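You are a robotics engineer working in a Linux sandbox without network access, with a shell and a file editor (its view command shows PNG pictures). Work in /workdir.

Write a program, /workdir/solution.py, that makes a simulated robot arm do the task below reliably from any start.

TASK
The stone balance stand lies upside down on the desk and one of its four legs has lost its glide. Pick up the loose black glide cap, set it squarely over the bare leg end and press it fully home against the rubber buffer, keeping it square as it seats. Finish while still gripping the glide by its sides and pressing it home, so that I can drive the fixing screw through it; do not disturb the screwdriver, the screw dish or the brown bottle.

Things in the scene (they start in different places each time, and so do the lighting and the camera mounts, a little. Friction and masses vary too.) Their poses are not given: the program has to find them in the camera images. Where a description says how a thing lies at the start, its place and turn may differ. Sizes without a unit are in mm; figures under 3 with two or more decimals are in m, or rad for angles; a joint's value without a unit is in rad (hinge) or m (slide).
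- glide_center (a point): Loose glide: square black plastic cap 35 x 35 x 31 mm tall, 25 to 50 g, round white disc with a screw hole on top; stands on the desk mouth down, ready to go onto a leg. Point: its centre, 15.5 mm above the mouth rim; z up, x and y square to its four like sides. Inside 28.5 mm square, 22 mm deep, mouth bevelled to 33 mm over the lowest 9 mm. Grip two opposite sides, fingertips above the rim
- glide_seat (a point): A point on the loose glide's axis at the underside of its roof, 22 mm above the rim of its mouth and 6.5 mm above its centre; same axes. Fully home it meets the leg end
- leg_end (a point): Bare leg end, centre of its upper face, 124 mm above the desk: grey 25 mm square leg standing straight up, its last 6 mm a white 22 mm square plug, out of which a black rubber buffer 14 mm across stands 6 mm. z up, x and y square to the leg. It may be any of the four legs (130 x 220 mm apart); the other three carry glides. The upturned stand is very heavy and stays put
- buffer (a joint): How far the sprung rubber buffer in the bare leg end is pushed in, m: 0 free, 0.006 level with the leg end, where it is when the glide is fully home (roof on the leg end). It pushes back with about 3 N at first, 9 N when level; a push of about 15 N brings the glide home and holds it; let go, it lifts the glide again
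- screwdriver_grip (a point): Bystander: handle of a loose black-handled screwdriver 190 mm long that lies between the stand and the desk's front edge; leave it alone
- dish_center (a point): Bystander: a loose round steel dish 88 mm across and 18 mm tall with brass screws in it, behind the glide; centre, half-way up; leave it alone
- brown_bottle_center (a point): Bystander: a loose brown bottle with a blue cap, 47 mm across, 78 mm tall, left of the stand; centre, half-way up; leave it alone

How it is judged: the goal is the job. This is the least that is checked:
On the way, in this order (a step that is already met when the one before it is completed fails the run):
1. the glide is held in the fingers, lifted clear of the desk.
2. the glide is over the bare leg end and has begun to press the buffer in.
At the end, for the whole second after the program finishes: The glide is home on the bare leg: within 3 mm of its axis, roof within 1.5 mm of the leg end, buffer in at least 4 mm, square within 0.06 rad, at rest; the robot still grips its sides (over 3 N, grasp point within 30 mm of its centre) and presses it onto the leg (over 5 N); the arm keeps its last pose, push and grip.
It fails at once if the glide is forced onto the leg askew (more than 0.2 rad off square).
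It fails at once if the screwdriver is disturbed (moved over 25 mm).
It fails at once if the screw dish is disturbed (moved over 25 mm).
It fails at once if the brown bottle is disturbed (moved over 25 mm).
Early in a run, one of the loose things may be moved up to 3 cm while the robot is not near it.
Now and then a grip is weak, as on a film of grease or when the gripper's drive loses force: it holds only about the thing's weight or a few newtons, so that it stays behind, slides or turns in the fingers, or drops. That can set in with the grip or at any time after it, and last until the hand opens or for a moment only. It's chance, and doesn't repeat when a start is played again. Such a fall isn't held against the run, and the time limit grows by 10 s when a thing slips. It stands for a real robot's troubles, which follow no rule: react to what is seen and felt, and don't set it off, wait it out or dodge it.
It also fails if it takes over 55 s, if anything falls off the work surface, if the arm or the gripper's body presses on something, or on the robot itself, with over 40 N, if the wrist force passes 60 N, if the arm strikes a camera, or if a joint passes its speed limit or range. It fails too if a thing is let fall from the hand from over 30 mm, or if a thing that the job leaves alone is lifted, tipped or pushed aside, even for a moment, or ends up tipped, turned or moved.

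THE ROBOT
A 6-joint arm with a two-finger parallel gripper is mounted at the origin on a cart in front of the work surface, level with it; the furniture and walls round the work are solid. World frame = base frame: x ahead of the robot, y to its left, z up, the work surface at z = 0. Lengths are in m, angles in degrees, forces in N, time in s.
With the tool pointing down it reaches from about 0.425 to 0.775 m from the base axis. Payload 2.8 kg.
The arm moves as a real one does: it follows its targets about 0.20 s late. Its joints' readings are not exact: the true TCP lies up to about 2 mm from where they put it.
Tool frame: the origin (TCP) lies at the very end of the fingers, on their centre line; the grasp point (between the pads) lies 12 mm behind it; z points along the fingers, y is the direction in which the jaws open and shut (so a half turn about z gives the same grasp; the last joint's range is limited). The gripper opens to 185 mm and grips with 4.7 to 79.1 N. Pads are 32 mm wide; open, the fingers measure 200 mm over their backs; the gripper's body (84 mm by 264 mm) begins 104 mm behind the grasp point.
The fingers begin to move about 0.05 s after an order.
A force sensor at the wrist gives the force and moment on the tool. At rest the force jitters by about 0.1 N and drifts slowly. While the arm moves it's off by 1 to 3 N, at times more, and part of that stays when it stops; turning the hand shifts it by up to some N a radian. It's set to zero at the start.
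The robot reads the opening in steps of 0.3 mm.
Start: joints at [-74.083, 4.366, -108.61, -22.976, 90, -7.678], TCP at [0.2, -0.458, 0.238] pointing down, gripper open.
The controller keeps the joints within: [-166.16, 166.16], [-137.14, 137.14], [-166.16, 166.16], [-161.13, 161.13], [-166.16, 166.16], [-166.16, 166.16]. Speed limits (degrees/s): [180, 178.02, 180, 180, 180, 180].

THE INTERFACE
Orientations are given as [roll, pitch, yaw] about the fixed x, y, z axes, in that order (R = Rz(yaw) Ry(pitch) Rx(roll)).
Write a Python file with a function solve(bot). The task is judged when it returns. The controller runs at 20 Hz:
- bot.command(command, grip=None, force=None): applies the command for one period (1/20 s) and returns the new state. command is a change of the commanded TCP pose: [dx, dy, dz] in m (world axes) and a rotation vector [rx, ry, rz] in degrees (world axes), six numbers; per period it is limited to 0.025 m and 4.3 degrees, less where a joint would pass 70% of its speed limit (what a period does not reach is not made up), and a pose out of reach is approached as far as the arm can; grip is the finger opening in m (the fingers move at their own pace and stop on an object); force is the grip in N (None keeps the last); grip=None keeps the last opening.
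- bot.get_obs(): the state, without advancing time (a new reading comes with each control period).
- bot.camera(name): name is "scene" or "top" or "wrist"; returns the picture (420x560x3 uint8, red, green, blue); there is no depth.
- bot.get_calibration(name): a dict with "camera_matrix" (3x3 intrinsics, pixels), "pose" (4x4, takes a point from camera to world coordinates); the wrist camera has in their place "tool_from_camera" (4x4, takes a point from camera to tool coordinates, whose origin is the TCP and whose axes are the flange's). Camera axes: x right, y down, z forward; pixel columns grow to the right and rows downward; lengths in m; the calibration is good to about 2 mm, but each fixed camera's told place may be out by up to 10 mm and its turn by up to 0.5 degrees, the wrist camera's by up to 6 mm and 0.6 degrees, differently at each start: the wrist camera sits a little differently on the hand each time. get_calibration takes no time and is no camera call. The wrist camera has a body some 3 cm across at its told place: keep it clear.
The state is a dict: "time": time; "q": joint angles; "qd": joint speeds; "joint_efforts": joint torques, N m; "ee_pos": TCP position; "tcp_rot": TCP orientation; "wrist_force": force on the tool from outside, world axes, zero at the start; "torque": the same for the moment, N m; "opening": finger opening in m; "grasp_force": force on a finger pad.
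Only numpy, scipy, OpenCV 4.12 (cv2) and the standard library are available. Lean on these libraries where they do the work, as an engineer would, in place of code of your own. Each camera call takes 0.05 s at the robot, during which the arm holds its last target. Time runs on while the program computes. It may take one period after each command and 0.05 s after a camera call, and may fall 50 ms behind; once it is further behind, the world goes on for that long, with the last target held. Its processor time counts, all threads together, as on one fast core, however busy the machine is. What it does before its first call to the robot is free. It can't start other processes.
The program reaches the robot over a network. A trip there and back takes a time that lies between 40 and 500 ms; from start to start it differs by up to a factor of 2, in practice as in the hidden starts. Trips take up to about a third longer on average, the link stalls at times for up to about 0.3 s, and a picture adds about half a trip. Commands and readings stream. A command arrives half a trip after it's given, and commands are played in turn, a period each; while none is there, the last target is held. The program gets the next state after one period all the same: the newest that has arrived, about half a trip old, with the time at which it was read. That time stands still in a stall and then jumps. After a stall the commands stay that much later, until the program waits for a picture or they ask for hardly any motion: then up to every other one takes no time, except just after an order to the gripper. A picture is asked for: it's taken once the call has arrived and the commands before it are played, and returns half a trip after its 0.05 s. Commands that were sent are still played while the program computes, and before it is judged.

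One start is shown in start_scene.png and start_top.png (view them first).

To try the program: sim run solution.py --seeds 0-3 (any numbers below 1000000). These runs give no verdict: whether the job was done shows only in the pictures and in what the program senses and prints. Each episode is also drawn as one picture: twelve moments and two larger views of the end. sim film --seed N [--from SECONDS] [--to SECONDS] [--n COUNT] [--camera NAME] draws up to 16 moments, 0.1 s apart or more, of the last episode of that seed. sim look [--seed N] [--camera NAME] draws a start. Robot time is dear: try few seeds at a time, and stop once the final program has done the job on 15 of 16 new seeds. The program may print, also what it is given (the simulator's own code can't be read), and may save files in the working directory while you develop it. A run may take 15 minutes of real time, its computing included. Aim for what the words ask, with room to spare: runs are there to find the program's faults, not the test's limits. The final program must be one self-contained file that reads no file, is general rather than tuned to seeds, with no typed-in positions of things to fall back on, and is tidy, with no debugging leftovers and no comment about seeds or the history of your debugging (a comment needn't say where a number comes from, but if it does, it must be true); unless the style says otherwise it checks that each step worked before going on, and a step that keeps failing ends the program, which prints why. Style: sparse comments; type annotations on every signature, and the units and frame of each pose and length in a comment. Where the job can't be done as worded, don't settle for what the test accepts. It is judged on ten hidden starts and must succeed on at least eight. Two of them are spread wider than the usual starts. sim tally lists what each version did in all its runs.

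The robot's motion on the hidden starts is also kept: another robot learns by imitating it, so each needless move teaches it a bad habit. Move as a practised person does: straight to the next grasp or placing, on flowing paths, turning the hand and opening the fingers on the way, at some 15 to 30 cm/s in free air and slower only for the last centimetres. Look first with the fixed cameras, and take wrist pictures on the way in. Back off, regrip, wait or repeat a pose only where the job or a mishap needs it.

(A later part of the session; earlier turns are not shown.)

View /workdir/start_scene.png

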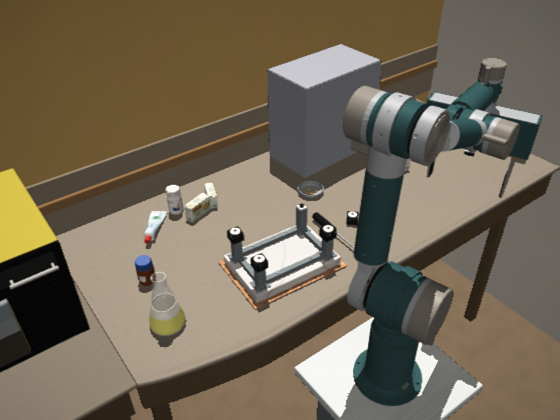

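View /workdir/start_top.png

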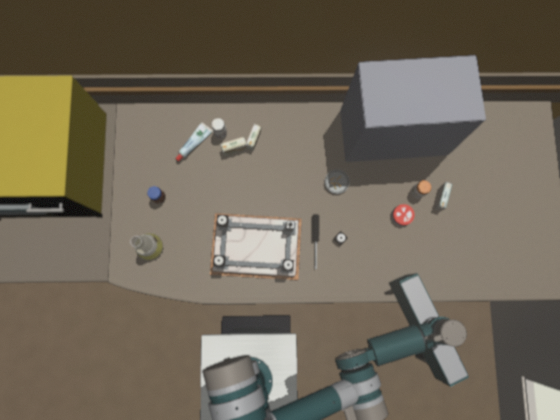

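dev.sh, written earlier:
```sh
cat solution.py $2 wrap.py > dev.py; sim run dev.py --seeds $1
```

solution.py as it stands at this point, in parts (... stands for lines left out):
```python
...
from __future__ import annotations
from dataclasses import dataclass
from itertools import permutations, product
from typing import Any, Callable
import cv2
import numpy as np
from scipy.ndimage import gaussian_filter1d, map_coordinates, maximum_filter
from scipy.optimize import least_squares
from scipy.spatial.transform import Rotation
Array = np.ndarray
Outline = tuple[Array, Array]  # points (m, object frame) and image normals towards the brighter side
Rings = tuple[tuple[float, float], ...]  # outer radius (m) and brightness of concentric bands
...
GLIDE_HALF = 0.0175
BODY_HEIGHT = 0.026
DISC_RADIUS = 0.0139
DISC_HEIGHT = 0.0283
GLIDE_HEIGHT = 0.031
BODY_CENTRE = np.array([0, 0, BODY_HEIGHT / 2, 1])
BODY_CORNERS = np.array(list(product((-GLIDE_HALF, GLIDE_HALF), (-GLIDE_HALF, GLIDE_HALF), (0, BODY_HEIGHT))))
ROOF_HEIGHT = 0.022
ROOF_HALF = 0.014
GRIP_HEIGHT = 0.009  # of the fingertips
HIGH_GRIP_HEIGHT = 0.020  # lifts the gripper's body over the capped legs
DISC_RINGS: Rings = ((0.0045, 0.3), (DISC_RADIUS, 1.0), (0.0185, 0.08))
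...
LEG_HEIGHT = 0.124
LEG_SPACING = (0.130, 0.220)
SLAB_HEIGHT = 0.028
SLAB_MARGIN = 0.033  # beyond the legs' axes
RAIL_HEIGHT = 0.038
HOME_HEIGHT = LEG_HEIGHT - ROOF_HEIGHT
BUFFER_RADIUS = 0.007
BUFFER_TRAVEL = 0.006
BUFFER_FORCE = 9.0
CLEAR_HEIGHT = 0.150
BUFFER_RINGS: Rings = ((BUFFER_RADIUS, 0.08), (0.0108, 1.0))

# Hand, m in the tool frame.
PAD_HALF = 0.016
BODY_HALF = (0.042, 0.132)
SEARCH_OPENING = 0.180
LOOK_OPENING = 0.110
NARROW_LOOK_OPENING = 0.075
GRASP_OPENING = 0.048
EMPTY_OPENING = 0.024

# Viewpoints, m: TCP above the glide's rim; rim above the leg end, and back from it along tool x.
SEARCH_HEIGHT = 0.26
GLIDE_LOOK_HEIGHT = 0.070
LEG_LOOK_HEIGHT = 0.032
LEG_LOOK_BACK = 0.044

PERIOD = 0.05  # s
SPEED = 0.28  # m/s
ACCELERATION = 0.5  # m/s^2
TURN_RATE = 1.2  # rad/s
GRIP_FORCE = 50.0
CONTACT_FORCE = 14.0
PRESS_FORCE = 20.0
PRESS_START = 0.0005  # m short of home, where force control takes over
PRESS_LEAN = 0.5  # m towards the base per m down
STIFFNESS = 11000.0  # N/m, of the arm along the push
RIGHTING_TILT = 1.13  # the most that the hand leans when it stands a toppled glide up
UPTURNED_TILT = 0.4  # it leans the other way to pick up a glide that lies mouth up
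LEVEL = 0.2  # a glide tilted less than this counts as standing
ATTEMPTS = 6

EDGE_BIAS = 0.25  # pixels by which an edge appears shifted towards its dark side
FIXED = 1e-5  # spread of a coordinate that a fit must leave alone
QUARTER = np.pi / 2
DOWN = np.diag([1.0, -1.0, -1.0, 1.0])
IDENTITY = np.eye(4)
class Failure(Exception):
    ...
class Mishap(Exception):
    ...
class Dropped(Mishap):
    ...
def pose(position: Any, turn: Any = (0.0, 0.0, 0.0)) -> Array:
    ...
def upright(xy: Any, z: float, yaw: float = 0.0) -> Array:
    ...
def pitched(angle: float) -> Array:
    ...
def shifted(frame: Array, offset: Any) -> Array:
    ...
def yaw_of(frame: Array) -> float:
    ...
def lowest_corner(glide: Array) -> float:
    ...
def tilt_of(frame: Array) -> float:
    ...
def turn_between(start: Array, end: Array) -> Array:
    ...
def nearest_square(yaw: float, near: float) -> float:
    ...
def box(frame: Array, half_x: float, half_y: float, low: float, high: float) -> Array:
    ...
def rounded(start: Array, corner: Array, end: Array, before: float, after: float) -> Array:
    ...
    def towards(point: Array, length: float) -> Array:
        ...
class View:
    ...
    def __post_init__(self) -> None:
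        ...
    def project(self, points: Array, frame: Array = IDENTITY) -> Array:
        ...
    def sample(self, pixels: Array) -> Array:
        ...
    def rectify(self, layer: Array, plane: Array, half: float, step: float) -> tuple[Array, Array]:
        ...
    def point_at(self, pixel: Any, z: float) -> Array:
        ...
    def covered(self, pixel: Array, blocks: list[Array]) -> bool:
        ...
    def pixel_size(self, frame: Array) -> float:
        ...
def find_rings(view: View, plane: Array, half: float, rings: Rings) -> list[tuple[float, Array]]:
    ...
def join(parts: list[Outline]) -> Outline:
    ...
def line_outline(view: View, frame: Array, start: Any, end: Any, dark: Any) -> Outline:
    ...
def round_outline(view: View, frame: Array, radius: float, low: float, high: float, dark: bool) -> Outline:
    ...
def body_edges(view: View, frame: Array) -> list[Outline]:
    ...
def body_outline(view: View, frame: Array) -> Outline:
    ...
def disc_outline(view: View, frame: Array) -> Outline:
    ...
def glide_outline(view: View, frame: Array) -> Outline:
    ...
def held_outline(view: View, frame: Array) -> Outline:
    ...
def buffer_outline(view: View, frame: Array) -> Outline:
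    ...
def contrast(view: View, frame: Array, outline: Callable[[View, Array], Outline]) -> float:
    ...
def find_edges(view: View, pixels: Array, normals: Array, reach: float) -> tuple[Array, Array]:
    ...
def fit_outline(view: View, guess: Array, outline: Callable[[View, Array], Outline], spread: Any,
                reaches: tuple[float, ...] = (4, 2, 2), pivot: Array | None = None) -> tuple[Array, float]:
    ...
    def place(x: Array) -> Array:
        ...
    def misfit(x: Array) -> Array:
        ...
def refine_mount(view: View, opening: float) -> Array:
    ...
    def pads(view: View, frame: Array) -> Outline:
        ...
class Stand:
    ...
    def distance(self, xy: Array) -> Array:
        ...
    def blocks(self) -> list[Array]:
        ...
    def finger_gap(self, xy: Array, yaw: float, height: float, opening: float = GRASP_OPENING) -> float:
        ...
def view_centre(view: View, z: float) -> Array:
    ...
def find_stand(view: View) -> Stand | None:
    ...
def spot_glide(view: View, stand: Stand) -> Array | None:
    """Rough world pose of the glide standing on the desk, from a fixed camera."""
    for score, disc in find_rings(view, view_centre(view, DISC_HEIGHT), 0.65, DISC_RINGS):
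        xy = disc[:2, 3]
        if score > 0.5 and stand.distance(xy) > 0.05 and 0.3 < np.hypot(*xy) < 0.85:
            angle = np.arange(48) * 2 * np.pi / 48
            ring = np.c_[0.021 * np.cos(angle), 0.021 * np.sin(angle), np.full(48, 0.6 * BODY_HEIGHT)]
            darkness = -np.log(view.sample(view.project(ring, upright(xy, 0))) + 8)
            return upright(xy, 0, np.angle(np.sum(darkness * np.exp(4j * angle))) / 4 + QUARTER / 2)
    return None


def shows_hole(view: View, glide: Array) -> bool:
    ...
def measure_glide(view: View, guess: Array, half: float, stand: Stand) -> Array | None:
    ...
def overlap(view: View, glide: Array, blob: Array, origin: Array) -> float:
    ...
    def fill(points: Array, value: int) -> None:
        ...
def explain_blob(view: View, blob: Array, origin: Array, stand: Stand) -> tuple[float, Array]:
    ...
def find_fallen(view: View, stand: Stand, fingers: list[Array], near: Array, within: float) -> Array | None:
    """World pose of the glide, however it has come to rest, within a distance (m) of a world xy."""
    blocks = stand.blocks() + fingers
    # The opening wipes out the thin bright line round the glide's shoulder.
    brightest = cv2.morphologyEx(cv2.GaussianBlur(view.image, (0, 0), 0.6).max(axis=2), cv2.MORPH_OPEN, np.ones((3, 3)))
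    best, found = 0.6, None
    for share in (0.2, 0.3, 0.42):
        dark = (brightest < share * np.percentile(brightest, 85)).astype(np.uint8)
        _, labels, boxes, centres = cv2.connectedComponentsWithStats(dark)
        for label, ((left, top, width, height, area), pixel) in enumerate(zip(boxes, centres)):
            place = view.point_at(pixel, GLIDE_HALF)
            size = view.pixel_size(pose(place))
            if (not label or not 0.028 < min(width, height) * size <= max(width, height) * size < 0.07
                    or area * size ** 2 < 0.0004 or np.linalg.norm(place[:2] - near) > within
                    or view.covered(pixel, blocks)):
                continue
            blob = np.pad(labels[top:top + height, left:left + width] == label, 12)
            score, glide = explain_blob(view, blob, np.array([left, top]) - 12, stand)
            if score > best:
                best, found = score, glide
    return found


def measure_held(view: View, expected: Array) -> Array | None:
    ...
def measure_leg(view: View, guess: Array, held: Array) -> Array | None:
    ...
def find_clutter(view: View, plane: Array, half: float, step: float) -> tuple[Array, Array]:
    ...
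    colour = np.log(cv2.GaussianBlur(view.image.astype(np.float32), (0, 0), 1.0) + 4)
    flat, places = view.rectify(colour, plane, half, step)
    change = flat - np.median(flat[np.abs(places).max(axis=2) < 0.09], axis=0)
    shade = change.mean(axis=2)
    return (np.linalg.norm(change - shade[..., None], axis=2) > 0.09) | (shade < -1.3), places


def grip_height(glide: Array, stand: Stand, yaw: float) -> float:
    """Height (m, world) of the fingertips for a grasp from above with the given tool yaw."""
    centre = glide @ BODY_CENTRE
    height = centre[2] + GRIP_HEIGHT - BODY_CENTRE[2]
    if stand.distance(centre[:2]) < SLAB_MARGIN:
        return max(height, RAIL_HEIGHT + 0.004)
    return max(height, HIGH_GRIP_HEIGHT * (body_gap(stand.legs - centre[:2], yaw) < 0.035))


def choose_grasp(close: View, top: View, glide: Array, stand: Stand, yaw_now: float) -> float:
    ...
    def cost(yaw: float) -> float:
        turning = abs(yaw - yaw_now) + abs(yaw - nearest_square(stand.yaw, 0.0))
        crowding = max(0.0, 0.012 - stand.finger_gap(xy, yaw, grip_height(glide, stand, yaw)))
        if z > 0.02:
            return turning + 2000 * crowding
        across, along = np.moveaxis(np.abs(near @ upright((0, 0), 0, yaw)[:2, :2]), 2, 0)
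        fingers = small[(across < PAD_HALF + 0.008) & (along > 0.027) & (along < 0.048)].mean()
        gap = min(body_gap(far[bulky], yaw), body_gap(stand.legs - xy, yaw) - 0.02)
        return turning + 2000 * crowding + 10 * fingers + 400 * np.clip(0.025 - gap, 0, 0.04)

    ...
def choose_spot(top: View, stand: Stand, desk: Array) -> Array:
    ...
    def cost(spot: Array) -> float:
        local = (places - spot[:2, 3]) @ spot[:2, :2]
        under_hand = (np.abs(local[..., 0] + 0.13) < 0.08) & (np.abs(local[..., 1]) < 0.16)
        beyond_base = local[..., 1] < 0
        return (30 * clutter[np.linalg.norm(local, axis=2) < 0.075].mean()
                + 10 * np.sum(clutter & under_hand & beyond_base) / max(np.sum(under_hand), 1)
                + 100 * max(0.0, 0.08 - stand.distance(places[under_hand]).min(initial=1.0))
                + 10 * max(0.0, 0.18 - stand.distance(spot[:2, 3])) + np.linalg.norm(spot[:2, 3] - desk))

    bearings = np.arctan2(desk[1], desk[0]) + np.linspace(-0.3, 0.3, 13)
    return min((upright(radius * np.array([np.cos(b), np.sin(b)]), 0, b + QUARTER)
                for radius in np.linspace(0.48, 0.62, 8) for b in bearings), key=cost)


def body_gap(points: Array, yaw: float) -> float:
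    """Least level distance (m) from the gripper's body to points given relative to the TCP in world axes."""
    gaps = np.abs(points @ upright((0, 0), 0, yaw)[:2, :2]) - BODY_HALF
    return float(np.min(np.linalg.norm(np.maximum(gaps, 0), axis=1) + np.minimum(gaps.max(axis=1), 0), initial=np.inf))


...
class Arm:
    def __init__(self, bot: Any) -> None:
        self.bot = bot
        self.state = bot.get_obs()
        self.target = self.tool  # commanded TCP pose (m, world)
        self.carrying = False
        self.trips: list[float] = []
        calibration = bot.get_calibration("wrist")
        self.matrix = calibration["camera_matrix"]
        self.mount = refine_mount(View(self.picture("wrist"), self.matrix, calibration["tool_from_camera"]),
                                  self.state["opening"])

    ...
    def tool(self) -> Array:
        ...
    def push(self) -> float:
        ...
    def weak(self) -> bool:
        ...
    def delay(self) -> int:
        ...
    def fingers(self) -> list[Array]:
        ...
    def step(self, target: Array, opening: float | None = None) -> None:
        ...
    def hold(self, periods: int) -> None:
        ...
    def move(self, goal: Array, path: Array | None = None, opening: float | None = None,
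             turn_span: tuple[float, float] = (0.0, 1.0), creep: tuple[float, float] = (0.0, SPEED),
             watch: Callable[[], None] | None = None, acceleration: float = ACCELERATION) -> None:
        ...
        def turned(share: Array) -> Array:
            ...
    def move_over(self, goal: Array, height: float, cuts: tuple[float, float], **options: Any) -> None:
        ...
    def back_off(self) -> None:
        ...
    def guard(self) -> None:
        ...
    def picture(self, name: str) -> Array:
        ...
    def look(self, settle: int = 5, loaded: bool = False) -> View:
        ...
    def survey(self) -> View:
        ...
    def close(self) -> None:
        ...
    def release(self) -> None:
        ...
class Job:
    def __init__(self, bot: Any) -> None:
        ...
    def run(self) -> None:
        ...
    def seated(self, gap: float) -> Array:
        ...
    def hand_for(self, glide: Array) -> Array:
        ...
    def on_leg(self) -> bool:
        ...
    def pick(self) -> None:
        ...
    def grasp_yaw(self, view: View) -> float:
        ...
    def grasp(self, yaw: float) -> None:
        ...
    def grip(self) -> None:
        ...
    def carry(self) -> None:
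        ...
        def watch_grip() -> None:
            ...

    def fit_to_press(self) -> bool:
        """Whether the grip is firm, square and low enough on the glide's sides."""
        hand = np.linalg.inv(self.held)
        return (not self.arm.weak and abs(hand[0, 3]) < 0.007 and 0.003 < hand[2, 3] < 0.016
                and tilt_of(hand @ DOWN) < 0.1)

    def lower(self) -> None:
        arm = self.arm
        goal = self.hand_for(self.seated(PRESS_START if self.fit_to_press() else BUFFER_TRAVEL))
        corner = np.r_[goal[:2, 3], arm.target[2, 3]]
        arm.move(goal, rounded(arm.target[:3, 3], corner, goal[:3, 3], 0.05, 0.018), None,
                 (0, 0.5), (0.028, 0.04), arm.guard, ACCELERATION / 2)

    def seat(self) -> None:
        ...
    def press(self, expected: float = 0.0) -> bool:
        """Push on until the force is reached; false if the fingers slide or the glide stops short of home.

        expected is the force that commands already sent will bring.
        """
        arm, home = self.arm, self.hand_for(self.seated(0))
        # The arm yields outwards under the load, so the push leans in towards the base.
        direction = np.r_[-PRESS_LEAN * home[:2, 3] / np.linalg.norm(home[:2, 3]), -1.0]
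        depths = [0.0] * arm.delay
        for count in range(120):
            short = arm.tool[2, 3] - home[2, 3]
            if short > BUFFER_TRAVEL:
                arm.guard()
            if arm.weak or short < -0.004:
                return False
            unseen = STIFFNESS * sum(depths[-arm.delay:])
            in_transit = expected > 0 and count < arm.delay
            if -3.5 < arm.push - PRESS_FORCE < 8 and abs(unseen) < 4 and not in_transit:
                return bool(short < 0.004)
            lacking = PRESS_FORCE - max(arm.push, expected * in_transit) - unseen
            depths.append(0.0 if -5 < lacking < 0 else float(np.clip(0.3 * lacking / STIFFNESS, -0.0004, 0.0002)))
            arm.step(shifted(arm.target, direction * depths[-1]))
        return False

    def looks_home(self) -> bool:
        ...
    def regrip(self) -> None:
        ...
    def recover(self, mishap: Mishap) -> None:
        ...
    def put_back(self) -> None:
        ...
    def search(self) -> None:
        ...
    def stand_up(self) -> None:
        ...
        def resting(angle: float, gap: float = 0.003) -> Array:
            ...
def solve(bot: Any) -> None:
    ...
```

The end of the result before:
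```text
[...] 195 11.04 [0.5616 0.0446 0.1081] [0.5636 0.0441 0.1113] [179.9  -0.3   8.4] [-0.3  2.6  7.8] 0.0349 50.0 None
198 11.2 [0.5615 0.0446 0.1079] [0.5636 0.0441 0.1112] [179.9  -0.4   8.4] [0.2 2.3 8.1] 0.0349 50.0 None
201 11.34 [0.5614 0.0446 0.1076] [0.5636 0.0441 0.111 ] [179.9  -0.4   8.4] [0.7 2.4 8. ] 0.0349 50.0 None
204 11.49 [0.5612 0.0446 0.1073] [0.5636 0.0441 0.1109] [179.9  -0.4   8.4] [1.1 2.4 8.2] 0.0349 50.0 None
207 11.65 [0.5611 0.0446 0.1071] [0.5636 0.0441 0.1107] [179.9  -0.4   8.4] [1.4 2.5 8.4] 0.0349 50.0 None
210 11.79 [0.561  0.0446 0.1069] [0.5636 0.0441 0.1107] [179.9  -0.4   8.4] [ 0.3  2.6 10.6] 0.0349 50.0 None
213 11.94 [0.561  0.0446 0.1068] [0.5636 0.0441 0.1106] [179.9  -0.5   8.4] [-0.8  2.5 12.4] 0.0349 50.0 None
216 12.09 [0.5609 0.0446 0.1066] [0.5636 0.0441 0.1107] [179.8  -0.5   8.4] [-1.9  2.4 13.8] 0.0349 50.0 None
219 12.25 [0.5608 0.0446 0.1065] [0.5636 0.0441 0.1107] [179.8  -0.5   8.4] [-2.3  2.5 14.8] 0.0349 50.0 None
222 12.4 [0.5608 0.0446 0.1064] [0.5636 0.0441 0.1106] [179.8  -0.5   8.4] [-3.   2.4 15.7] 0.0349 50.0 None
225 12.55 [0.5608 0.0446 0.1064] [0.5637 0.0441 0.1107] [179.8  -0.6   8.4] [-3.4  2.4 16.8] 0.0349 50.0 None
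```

```bash
cd /workdir; python3 - <<'E'
s=open('solution.py').read()
def rep(a,b):
    global s
    assert s.count(a)==1,a
    s=s.replace(a,b)
rep("            unseen = STIFFNESS * sum(depths[-arm.delay:])\n","""            slack = 0.7 * np.clip(short, 0, 0.0015) * (arm.push < BUFFER_FORCE + 2)  # m, taken up by the buffer
            unseen = STIFFNESS * (sum(depths[-arm.delay:]) - slack)
""")
rep('''        across, along = np.moveaxis(np.abs(near @ upright((0, 0), 0, yaw)[:2, :2]), 2, 0)
        fingers = small[(across < PAD_HALF + 0.008) & (along > 0.027) & (along < 0.048)].mean()
        gap = min(body_gap(far[bulky], yaw), body_gap(stand.legs - xy, yaw) - 0.02)
        return turning + 2000 * crowding + 10 * fingers + 400 * np.clip(0.025 - gap, 0, 0.04)
''','''        fingers = 10 * small[beside(near, yaw, 0.027, 0.048)].mean() + 3 * clutter[beside(far, yaw, 0.048, 0.07)].mean()
        gap = min(body_gap(far[bulky], yaw), body_gap(stand.legs - xy, yaw) - 0.02)
        return turning + 2000 * crowding + fingers + 400 * np.clip(0.025 - gap, 0, 0.04)
''')
i=s.index("def body_gap");j=s.index("# Motion");bg=s[i:j];s=s[:i]+s[j:]
rep("def grip_height",bg+'''def beside(points: Array, yaw: float, inner: float, outer: float) -> Array:
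    """Which points (m, relative to the TCP in world axes) lie in line with the jaws, between two distances."""
    across, along = np.moveaxis(np.abs(points @ upright((0, 0), 0, yaw)[:2, :2]), -1, 0)
    return (across < PAD_HALF + 0.008) & (along > inner) & (along < outer)


def grip_height''')
rep("if score > 0.5 and stand.distance(xy) > 0.05","if score > 0.55 and stand.distance(xy) > 0.05")
rep('''# Viewpoints, m: TCP above the glide's rim; rim above the leg end, and back from it along tool x.
SEARCH_HEIGHT = 0.26
GLIDE_LOOK_HEIGHT = 0.070
LEG_LOOK_HEIGHT = 0.032
LEG_LOOK_BACK = 0.044
''','''# Wrist camera viewpoints, m.
SEARCH_HEIGHT = 0.26  # TCP above the desk
GLIDE_LOOK_HEIGHT = 0.070  # TCP above what the glide rests on
LEG_LOOK_HEIGHT = 0.032  # held glide's rim above the leg end
LEG_LOOK_BACK = 0.044  # and short of it along the tool's x
''')
rep("BUFFER_FORCE = 9.0\nCLEAR_HEIGHT = 0.150\n","BUFFER_FORCE = 9.0  # N when level\nCLEAR_HEIGHT = 0.150  # TCP passes over the legs\n")
rep("        beyond_base = local[..., 1] < 0\n","        outer_half = local[..., 1] < 0\n")
rep("& beyond_base)","& outer_half)")
rep("# The opening wipes out the thin bright line round the glide's shoulder.","# The morphological opening wipes out the thin bright line round the glide's shoulder.")
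rep("        self.trips: list[float] = []\n","        self.trips: list[float] = []  # s, round trips of the link\n")
rep('''        self.mount = refine_mount(View(self.picture("wrist"), self.matrix, calibration["tool_from_camera"]),
                                  self.state["opening"])
''','''        view = View(self.picture("wrist"), self.matrix, calibration["tool_from_camera"])
        self.mount = refine_mount(view, self.state["opening"])  # wrist camera's pose (m, tool frame)
''')
rep('''    def lower(self) -> None:
''','''    def lower(self) -> None:
        """Bring the glide down over the leg: home if the grip will bear the push, else onto the buffer."""
''')
rep("RIGHTING_TILT = 1.13  # the most","RIGHTING_TILT = 1.13  # rad, the most")
rep("UPTURNED_TILT = 0.4  # it leans","UPTURNED_TILT = 0.4  # rad; it leans")
rep("LEVEL = 0.2  # a glide","LEVEL = 0.2  # rad; a glide")
open('solution.py','w').write(s)
E
awk 'length>120' solution.py; cp solution.py d/final1.py; sim run solution.py --seeds 200-203
```

```text
seed 200: ran (13.81 s, 0.14 s of it while the program computed)
  peaks (forces smoothed over 0.04 s; joint_speed as a share of its limit): {'wrist_N': 22.37, 'joint_speed': 0.22}
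  printed:
    The glide sits 0.9 mm off the leg's axis, 0.4 mm from home and 0.008 rad off square.
    The glide is home, pressed with 20.0 N and gripped with 50 N.
seed 201: ran (13.99 s, 0.15 s of it while the program computed)
  peaks (forces smoothed over 0.04 s; joint_speed as a share of its limit): {'wrist_N': 20.77, 'joint_speed': 0.48}
  printed:
    The glide sits 1.1 mm off the leg's axis, -0.8 mm from home and 0.022 rad off square.
    The glide is home, pressed with 19.7 N and gripped with 50 N.
seed 202: ran (14.12 s, 0.15 s of it while the program computed)
  peaks (forces smoothed over 0.04 s; joint_speed as a share of its limit): {'wrist_N': 19.33, 'joint_speed': 0.22}
  printed:
    The glide sits 0.9 mm off the leg's axis, -0.8 mm from home and 0.010 rad off square.
    The glide is home, pressed with 18.5 N and gripped with 50 N.
seed 203: ran (16.81 s, 0.15 s of it while the program computed)
  peaks (forces smoothed over 0.04 s; joint_speed as a share of its limit): {'wrist_N': 19.19, 'joint_speed': 0.26}
  printed:
    Trying again: the grip is weak.
    The glide sits 0.7 mm off the leg's axis, -0.8 mm from home and 0.012 rad off square.
    The glide is home, pressed with 18.5 N and gripped with 50 N.
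seed 200 drawn, picture: /workdir/pics/film_36_200.png
seed 201 drawn, picture: /workdir/pics/film_36_201.png
seed 202 drawn, picture: /workdir/pics/film_36_202.png
seed 203 drawn, picture: /workdir/pics/film_36_203.png
4 run
```

View /workdir/pics/film_36_201.png

```bash
cd /workdir; sim run solution.py --seeds 204-209
```

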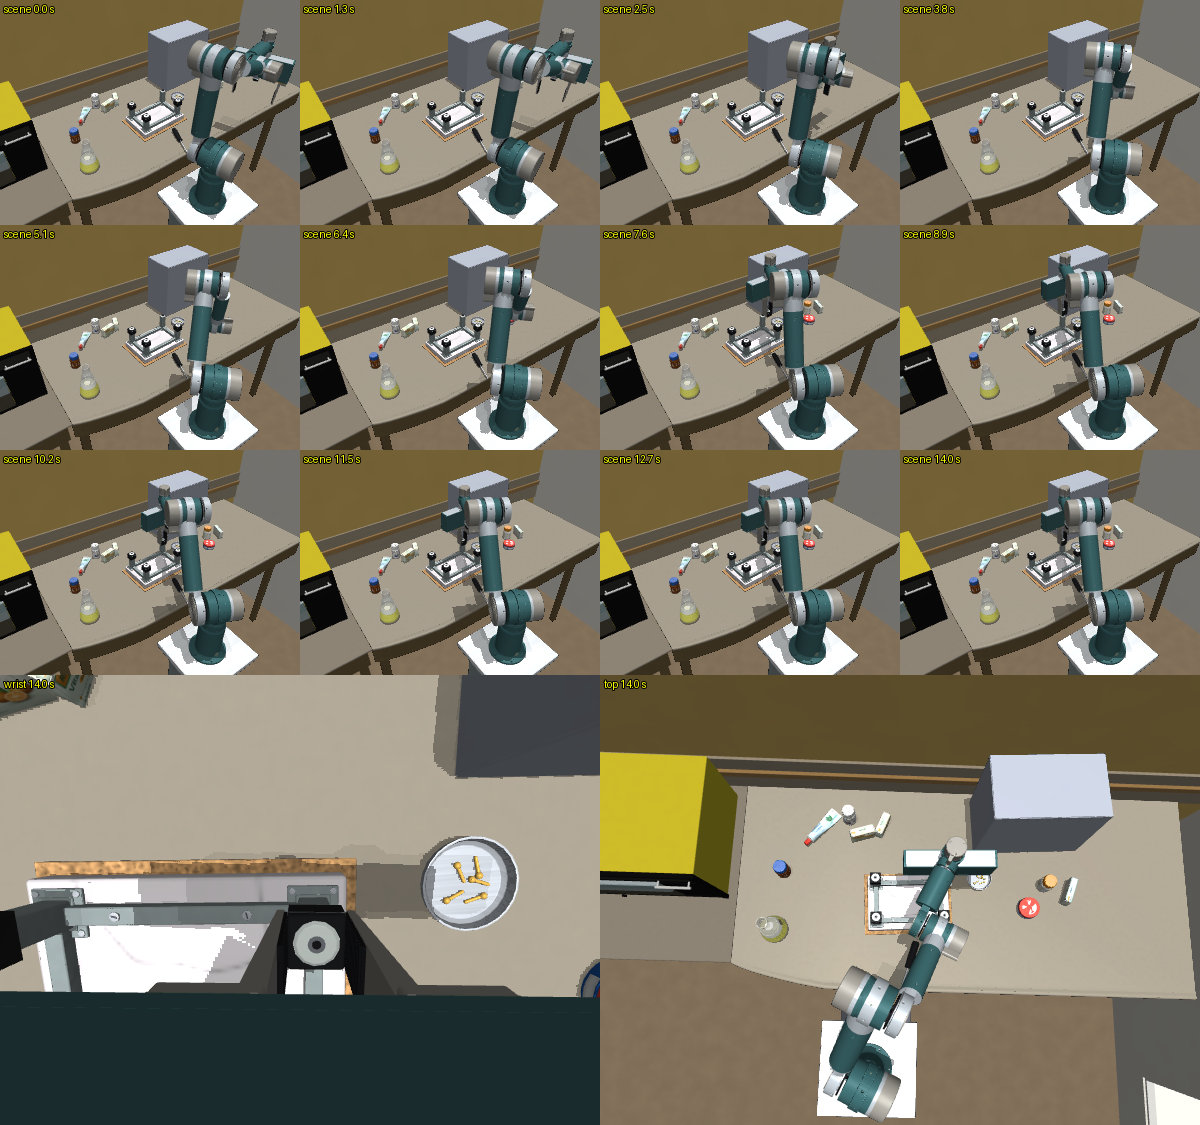

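```text
seed 204: ran (13.88 s, 0.14 s of it while the program computed)
  peaks (forces smoothed over 0.04 s; joint_speed as a share of its limit): {'wrist_N': 20.62, 'joint_speed': 0.24}
  printed:
    The glide sits 0.9 mm off the leg's axis, -0.1 mm from home and 0.018 rad off square.
    The glide is home, pressed with 19.4 N and gripped with 50 N.
seed 205: ran (17.12 s, 0.16 s of it while the program computed)
  peaks (forces smoothed over 0.04 s; joint_speed as a share of its limit): {'wrist_N': 18.67, 'joint_speed': 0.37}
  printed:
    Taking a fresh grip on the leg.
    The glide sits 1.3 mm off the leg's axis, 0.0 mm from home and 0.017 rad off square.
    The glide is home, pressed with 18.4 N and gripped with 50 N.
seed 206: ran (12.61 s, 0.15 s of it while the program computed)
  peaks (forces smoothed over 0.04 s; joint_speed as a share of its limit): {'wrist_N': 19.44, 'joint_speed': 0.22}
  printed:
    The glide sits 0.4 mm off the leg's axis, -0.2 mm from home and 0.006 rad off square.
    The glide is home, pressed with 17.0 N and gripped with 50 N.
seed 207: ran (13.72 s, 0.14 s of it while the program computed)
  peaks (forces smoothed over 0.04 s; joint_speed as a share of its limit): {'wrist_N': 18.16, 'joint_speed': 0.28}
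  printed:
    The glide sits 0.8 mm off the leg's axis, -0.7 mm from home and 0.022 rad off square.
    The glide is home, pressed with 17.2 N and gripped with 50 N.
seed 208: ran (13.78 s, 0.14 s of it while the program computed)
  peaks (forces smoothed over 0.04 s; joint_speed as a share of its limit): {'wrist_N': 19.76, 'joint_speed': 0.21}
  printed:
    The glide sits 1.0 mm off the leg's axis, 0.0 mm from home and 0.009 rad off square.
    The glide is home, pressed with 18.0 N and gripped with 50 N.
seed 209: ran (14.4 s, 0.14 s of it while the program computed)
  peaks (forces smoothed over 0.04 s; joint_speed as a share of its limit): {'wrist_N': 20.66, 'joint_speed': 0.32}
  printed:
    Taking a fresh grip on the leg.
    The glide sits 0.7 mm off the leg's axis, -0.1 mm from home and 0.009 rad off square.
    The glide is home, pressed with 18.4 N and gripped with 50 N.
seed 204 drawn, picture: /workdir/pics/film_42_204.png
seed 205 drawn, picture: /workdir/pics/film_42_205.png
seed 206 drawn, picture: /workdir/pics/film_42_206.png
seed 207 drawn, picture: /workdir/pics/film_42_207.png
seed 208 drawn, picture: /workdir/pics/film_42_208.png
seed 209 drawn, picture: /workdir/pics/film_42_209.png
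6 run
```

```bash
cd /workdir; sim film --seed 205 --from 7 --to 15 --n 8 --camera wrist; sim film --seed 209 --from 4.5 --to 12.5 --n 8 --camera wrist; python3 -c "
import cv2,glob,numpy as np
a=[cv2.imread(sorted(glob.glob(f'pics/part_*_{s}.png'))[-1]) for s in (205,209)]
cv2.imwrite('d/v.png',np.vstack(a))"; sim run solution.py --seeds 210-215
```

View /workdir/d/v.png

```text
picture: /workdir/pics/part_1_205.png
picture: /workdir/pics/part_2_209.png
seed 210: ran (13.95 s, 0.15 s of it while the program computed)
  peaks (forces smoothed over 0.04 s; joint_speed as a share of its limit): {'wrist_N': 19.66, 'joint_speed': 0.24}
  printed:
    The glide sits 0.6 mm off the leg's axis, -0.8 mm from home and 0.008 rad off square.
    The glide is home, pressed with 18.3 N and gripped with 50 N.
seed 211: ran (13.17 s, 0.15 s of it while the program computed)
  peaks (forces smoothed over 0.04 s; joint_speed as a share of its limit): {'wrist_N': 19.03, 'joint_speed': 0.18}
  printed:
    The glide sits 0.7 mm off the leg's axis, -0.2 mm from home and 0.009 rad off square.
    The glide is home, pressed with 18.0 N and gripped with 50 N.
seed 212: ran (13.12 s, 0.15 s of it while the program computed)
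  peaks (forces smoothed over 0.04 s; joint_speed as a share of its limit): {'wrist_N': 18.53, 'joint_speed': 0.26}
  printed:
    The glide sits 0.9 mm off the leg's axis, 0.0 mm from home and 0.007 rad off square.
    The glide is home, pressed with 16.7 N and gripped with 50 N.
seed 213: ran (15.93 s, 0.14 s of it while the program computed)
  peaks (forces smoothed over 0.04 s; joint_speed as a share of its limit): {'wrist_N': 21.38, 'joint_speed': 0.26}
  printed:
    Taking a fresh grip on the leg.
    The glide sits 0.6 mm off the leg's axis, -0.1 mm from home and 0.008 rad off square.
    The glide is home, pressed with 18.4 N and gripped with 50 N.
seed 214: ran (13.8 s, 0.13 s of it while the program computed)
  peaks (forces smoothed over 0.04 s; joint_speed as a share of its limit): {'wrist_N': 19.3, 'joint_speed': 0.19}
  printed:
    The glide sits 1.1 mm off the leg's axis, 0.1 mm from home and 0.008 rad off square.
    The glide is home, pressed with 17.4 N and gripped with 50 N.
seed 215: ran (13.61 s, 0.14 s of it while the program computed)
  peaks (forces smoothed over 0.04 s; joint_speed as a share of its limit): {'wrist_N': 19.92, 'joint_speed': 0.18}
  printed:
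    The glide sits 0.7 mm off the leg's axis, -0.1 mm from home and 0.009 rad off square.
    The glide is home, pressed with 18.1 N and gripped with 50 N.
seed 210 drawn, picture: /workdir/pics/film_48_210.png
seed 211 drawn, picture: /workdir/pics/film_48_211.png
seed 212 drawn, picture: /workdir/pics/film_48_212.png
seed 213 drawn, picture: /workdir/pics/film_48_213.png
seed 214 drawn, picture: /workdir/pics/film_48_214.png
seed 215 drawn, picture: /workdir/pics/film_48_215.png
6 run
```

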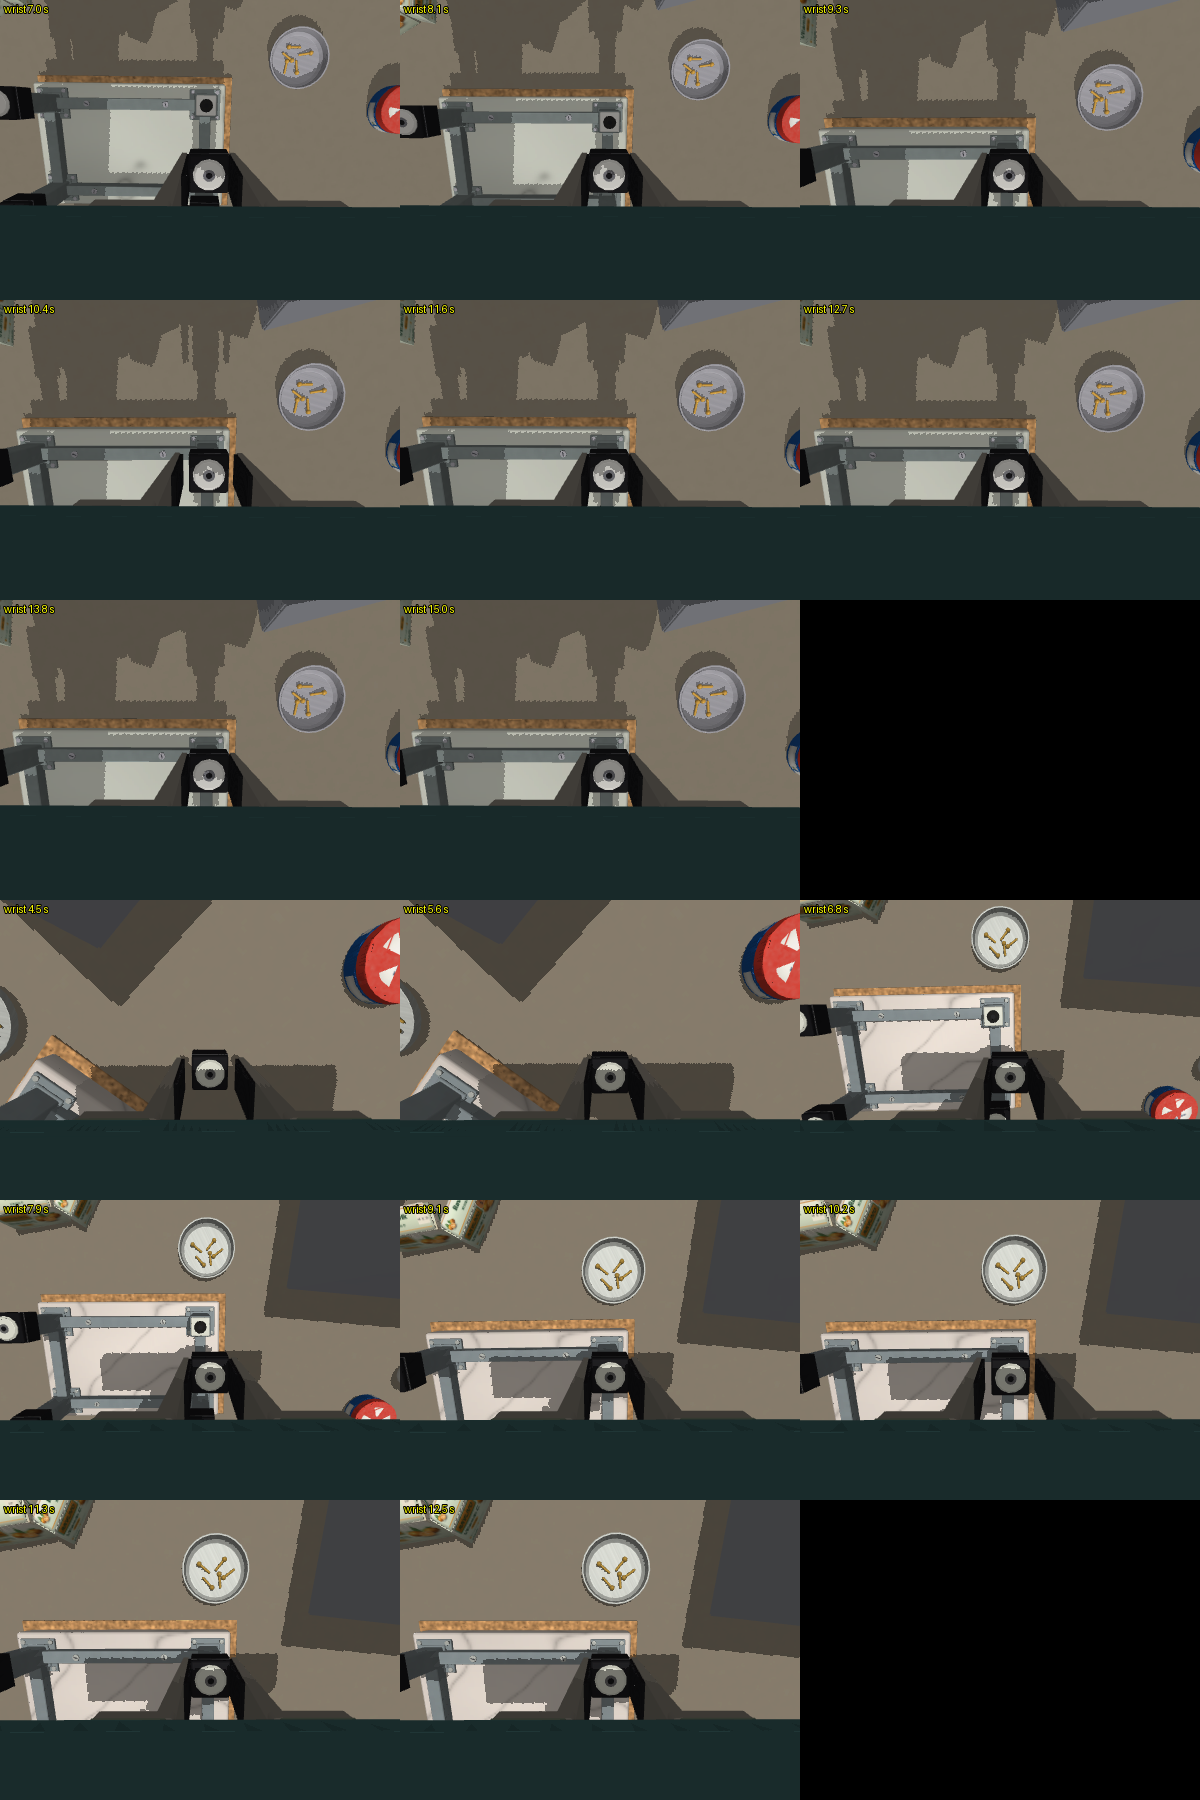

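```bash
cd /workdir; python3 -c "
import cv2,glob,numpy as np
a=[cv2.resize(cv2.imread(glob.glob(f'pics/film_*_{s}.png')[0])[675:],None,fx=.55,fy=.55,interpolation=cv2.INTER_AREA) for s in range(200,216)]
a+=[a[0]*0]*2
cv2.imwrite('d/v.png',np.vstack([np.hstack(a[i:i+3]) for i in range(0,18,3)]))"; sim tally; cmp solution.py d/final1.py && echo same; mkdir -p dev; mv probe*.py t[0-9].py i[0-9].py inj.py vis.py wrap.py dev.py dev.sh show.py dev/; ls
```

View /workdir/d/v.png

```text
versions 1-3: 3 runs
version 4, dev.py: 3 runs, on seeds 2-4; peak wrist force 33 N, highest fall 0 mm, largest shift of a thing to be left alone 0 mm
version 5, dev.py: 4 runs, on seeds 1,4-6; peak wrist force 20 N, highest fall 0 mm, largest shift of a thing to be left alone 0 mm
version 6, dev.py: 2 runs, on seeds 2,4; peak wrist force 19 N, highest fall 111 mm, largest shift of a thing to be left alone 0 mm
version 7, dev.py: 2 runs, on seeds 2,6; peak wrist force 18 N, highest fall 108 mm, largest shift of a thing to be left alone 0 mm
version 8, dev.py: 2 runs, on seeds 4-5; peak wrist force 18 N, highest fall 2 mm, largest shift of a thing to be left alone 0 mm
version 9, dev.py: 1 runs, on seeds 5; peak wrist force 19 N, highest fall 1 mm, largest shift of a thing to be left alone 0 mm
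version 10, dev.py: 1 runs, on seeds 6; peak wrist force 20 N, highest fall 4 mm, largest shift of a thing to be left alone 0 mm
version 11, dev.py: 3 runs, on seeds 8-10; peak wrist force 20 N, highest fall 129 mm, largest shift of a thing to be left alone 0 mm
version 12, dev.py: 1 runs, on seeds 7; peak wrist force 20 N, highest fall 3 mm, largest shift of a thing to be left alone 0 mm
version 13, dev.py: 4 runs, on seeds 100-103; peak wrist force 20 N, highest fall 0 mm, largest shift of a thing to be left alone 0 mm
version 14, dev.py: 6 runs, on seeds 9,101,104-107; peak wrist force 20 N, highest fall 0 mm, largest shift of a thing to be left alone 0 mm
version 15, solution.py as it stands: 16 runs, on seeds 200-215; peak wrist force 22 N, highest fall 0 mm, largest shift of a thing to be left alone 0 mm
same
d
dev
pics
solution.py
start_scene.png
start_top.png
```

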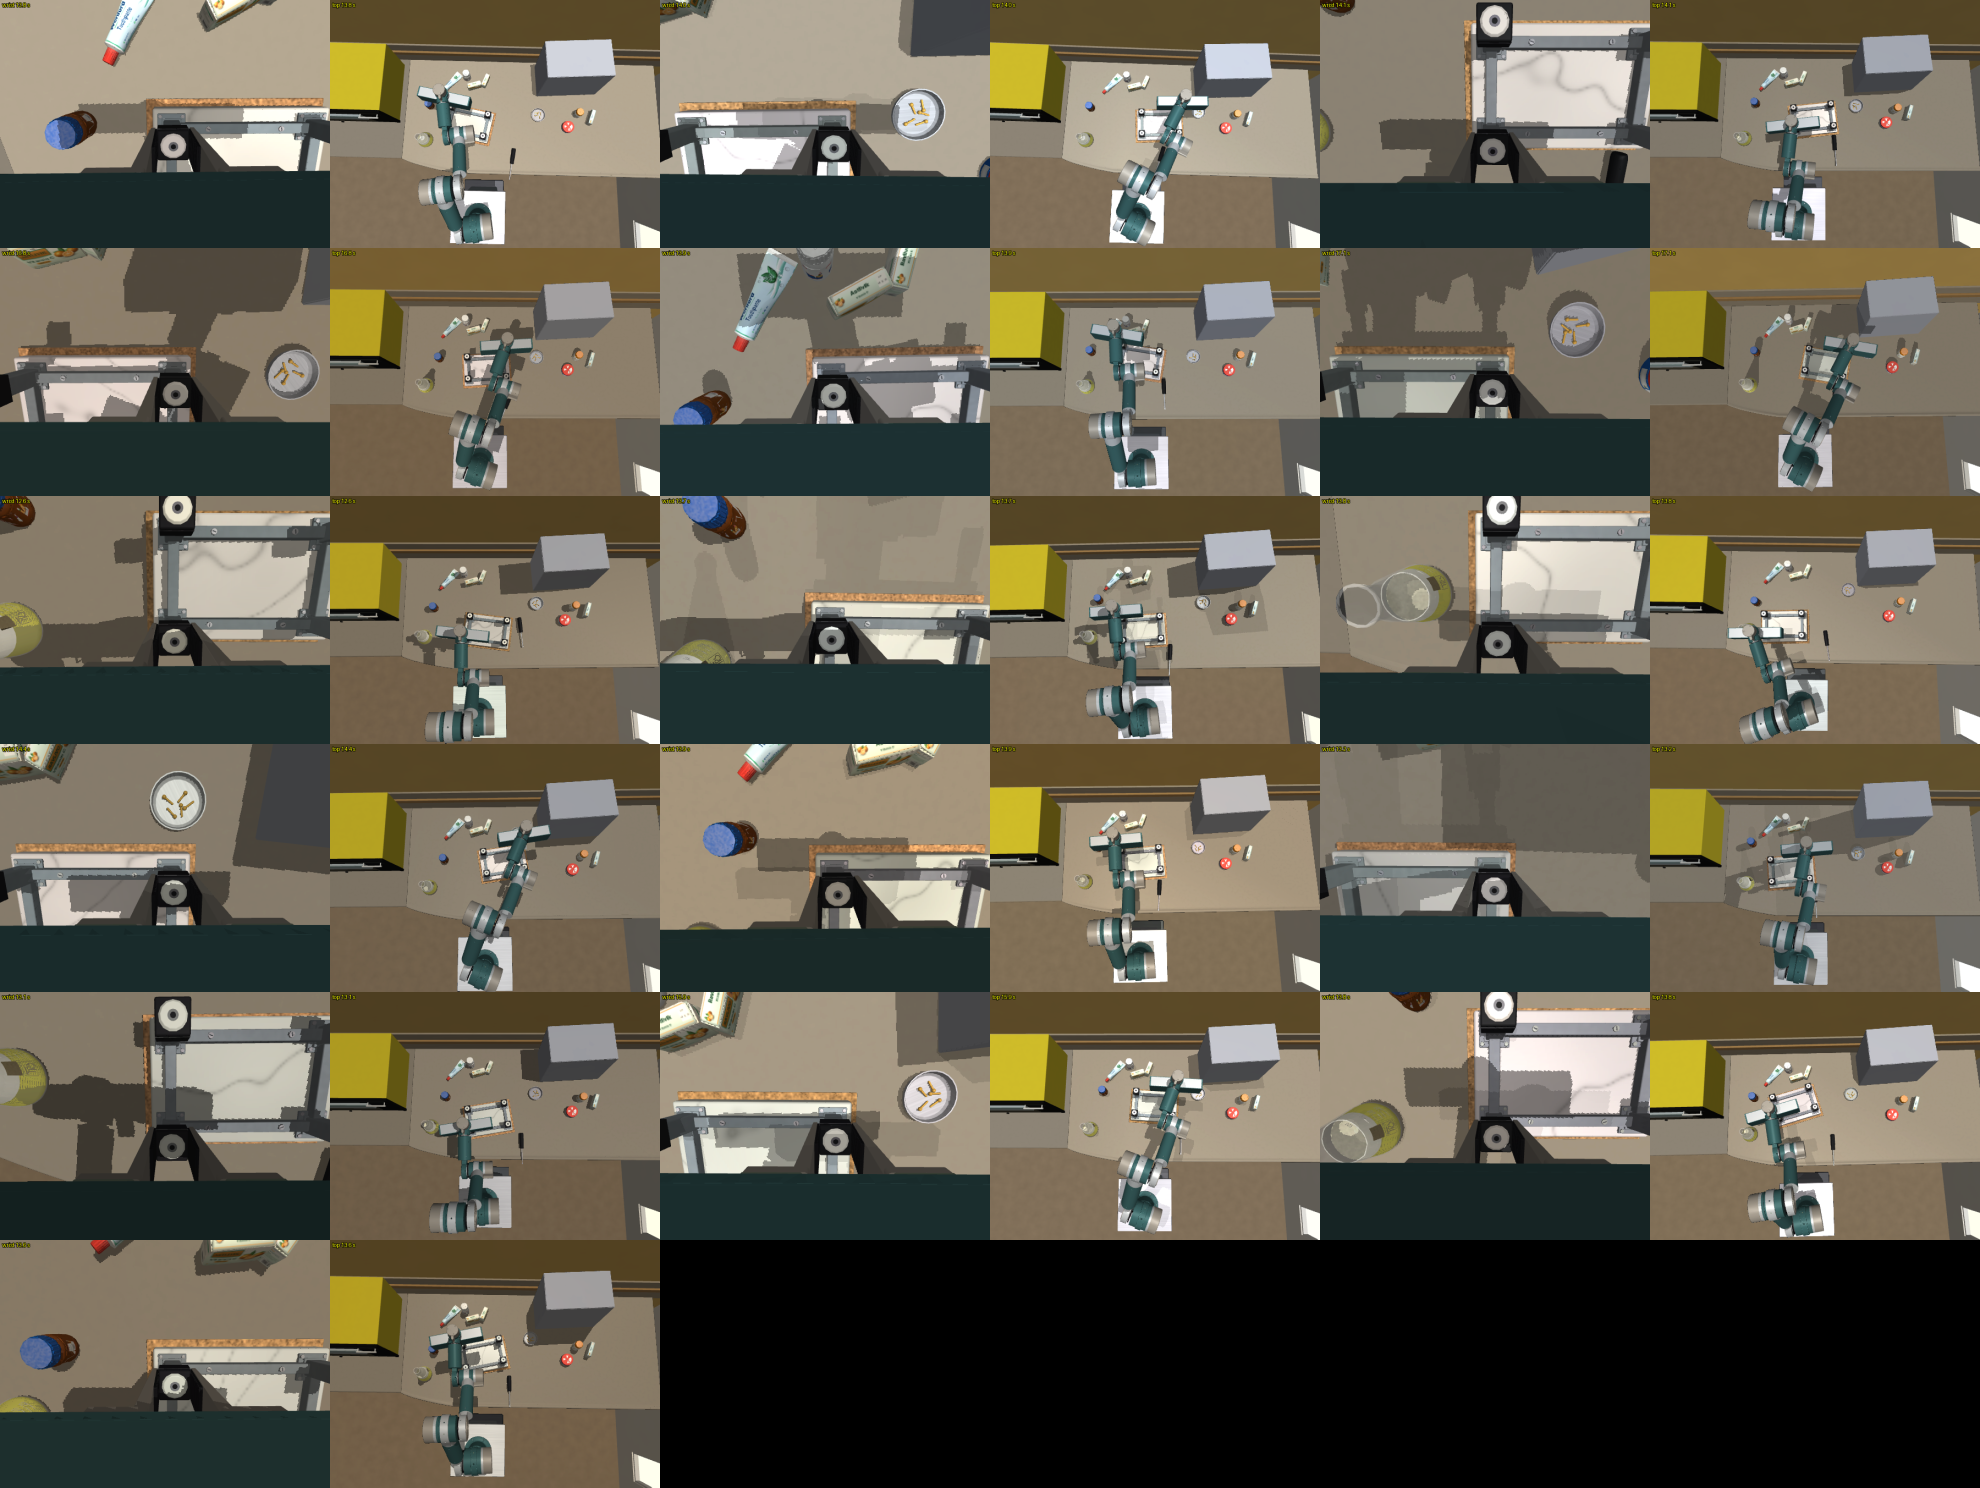

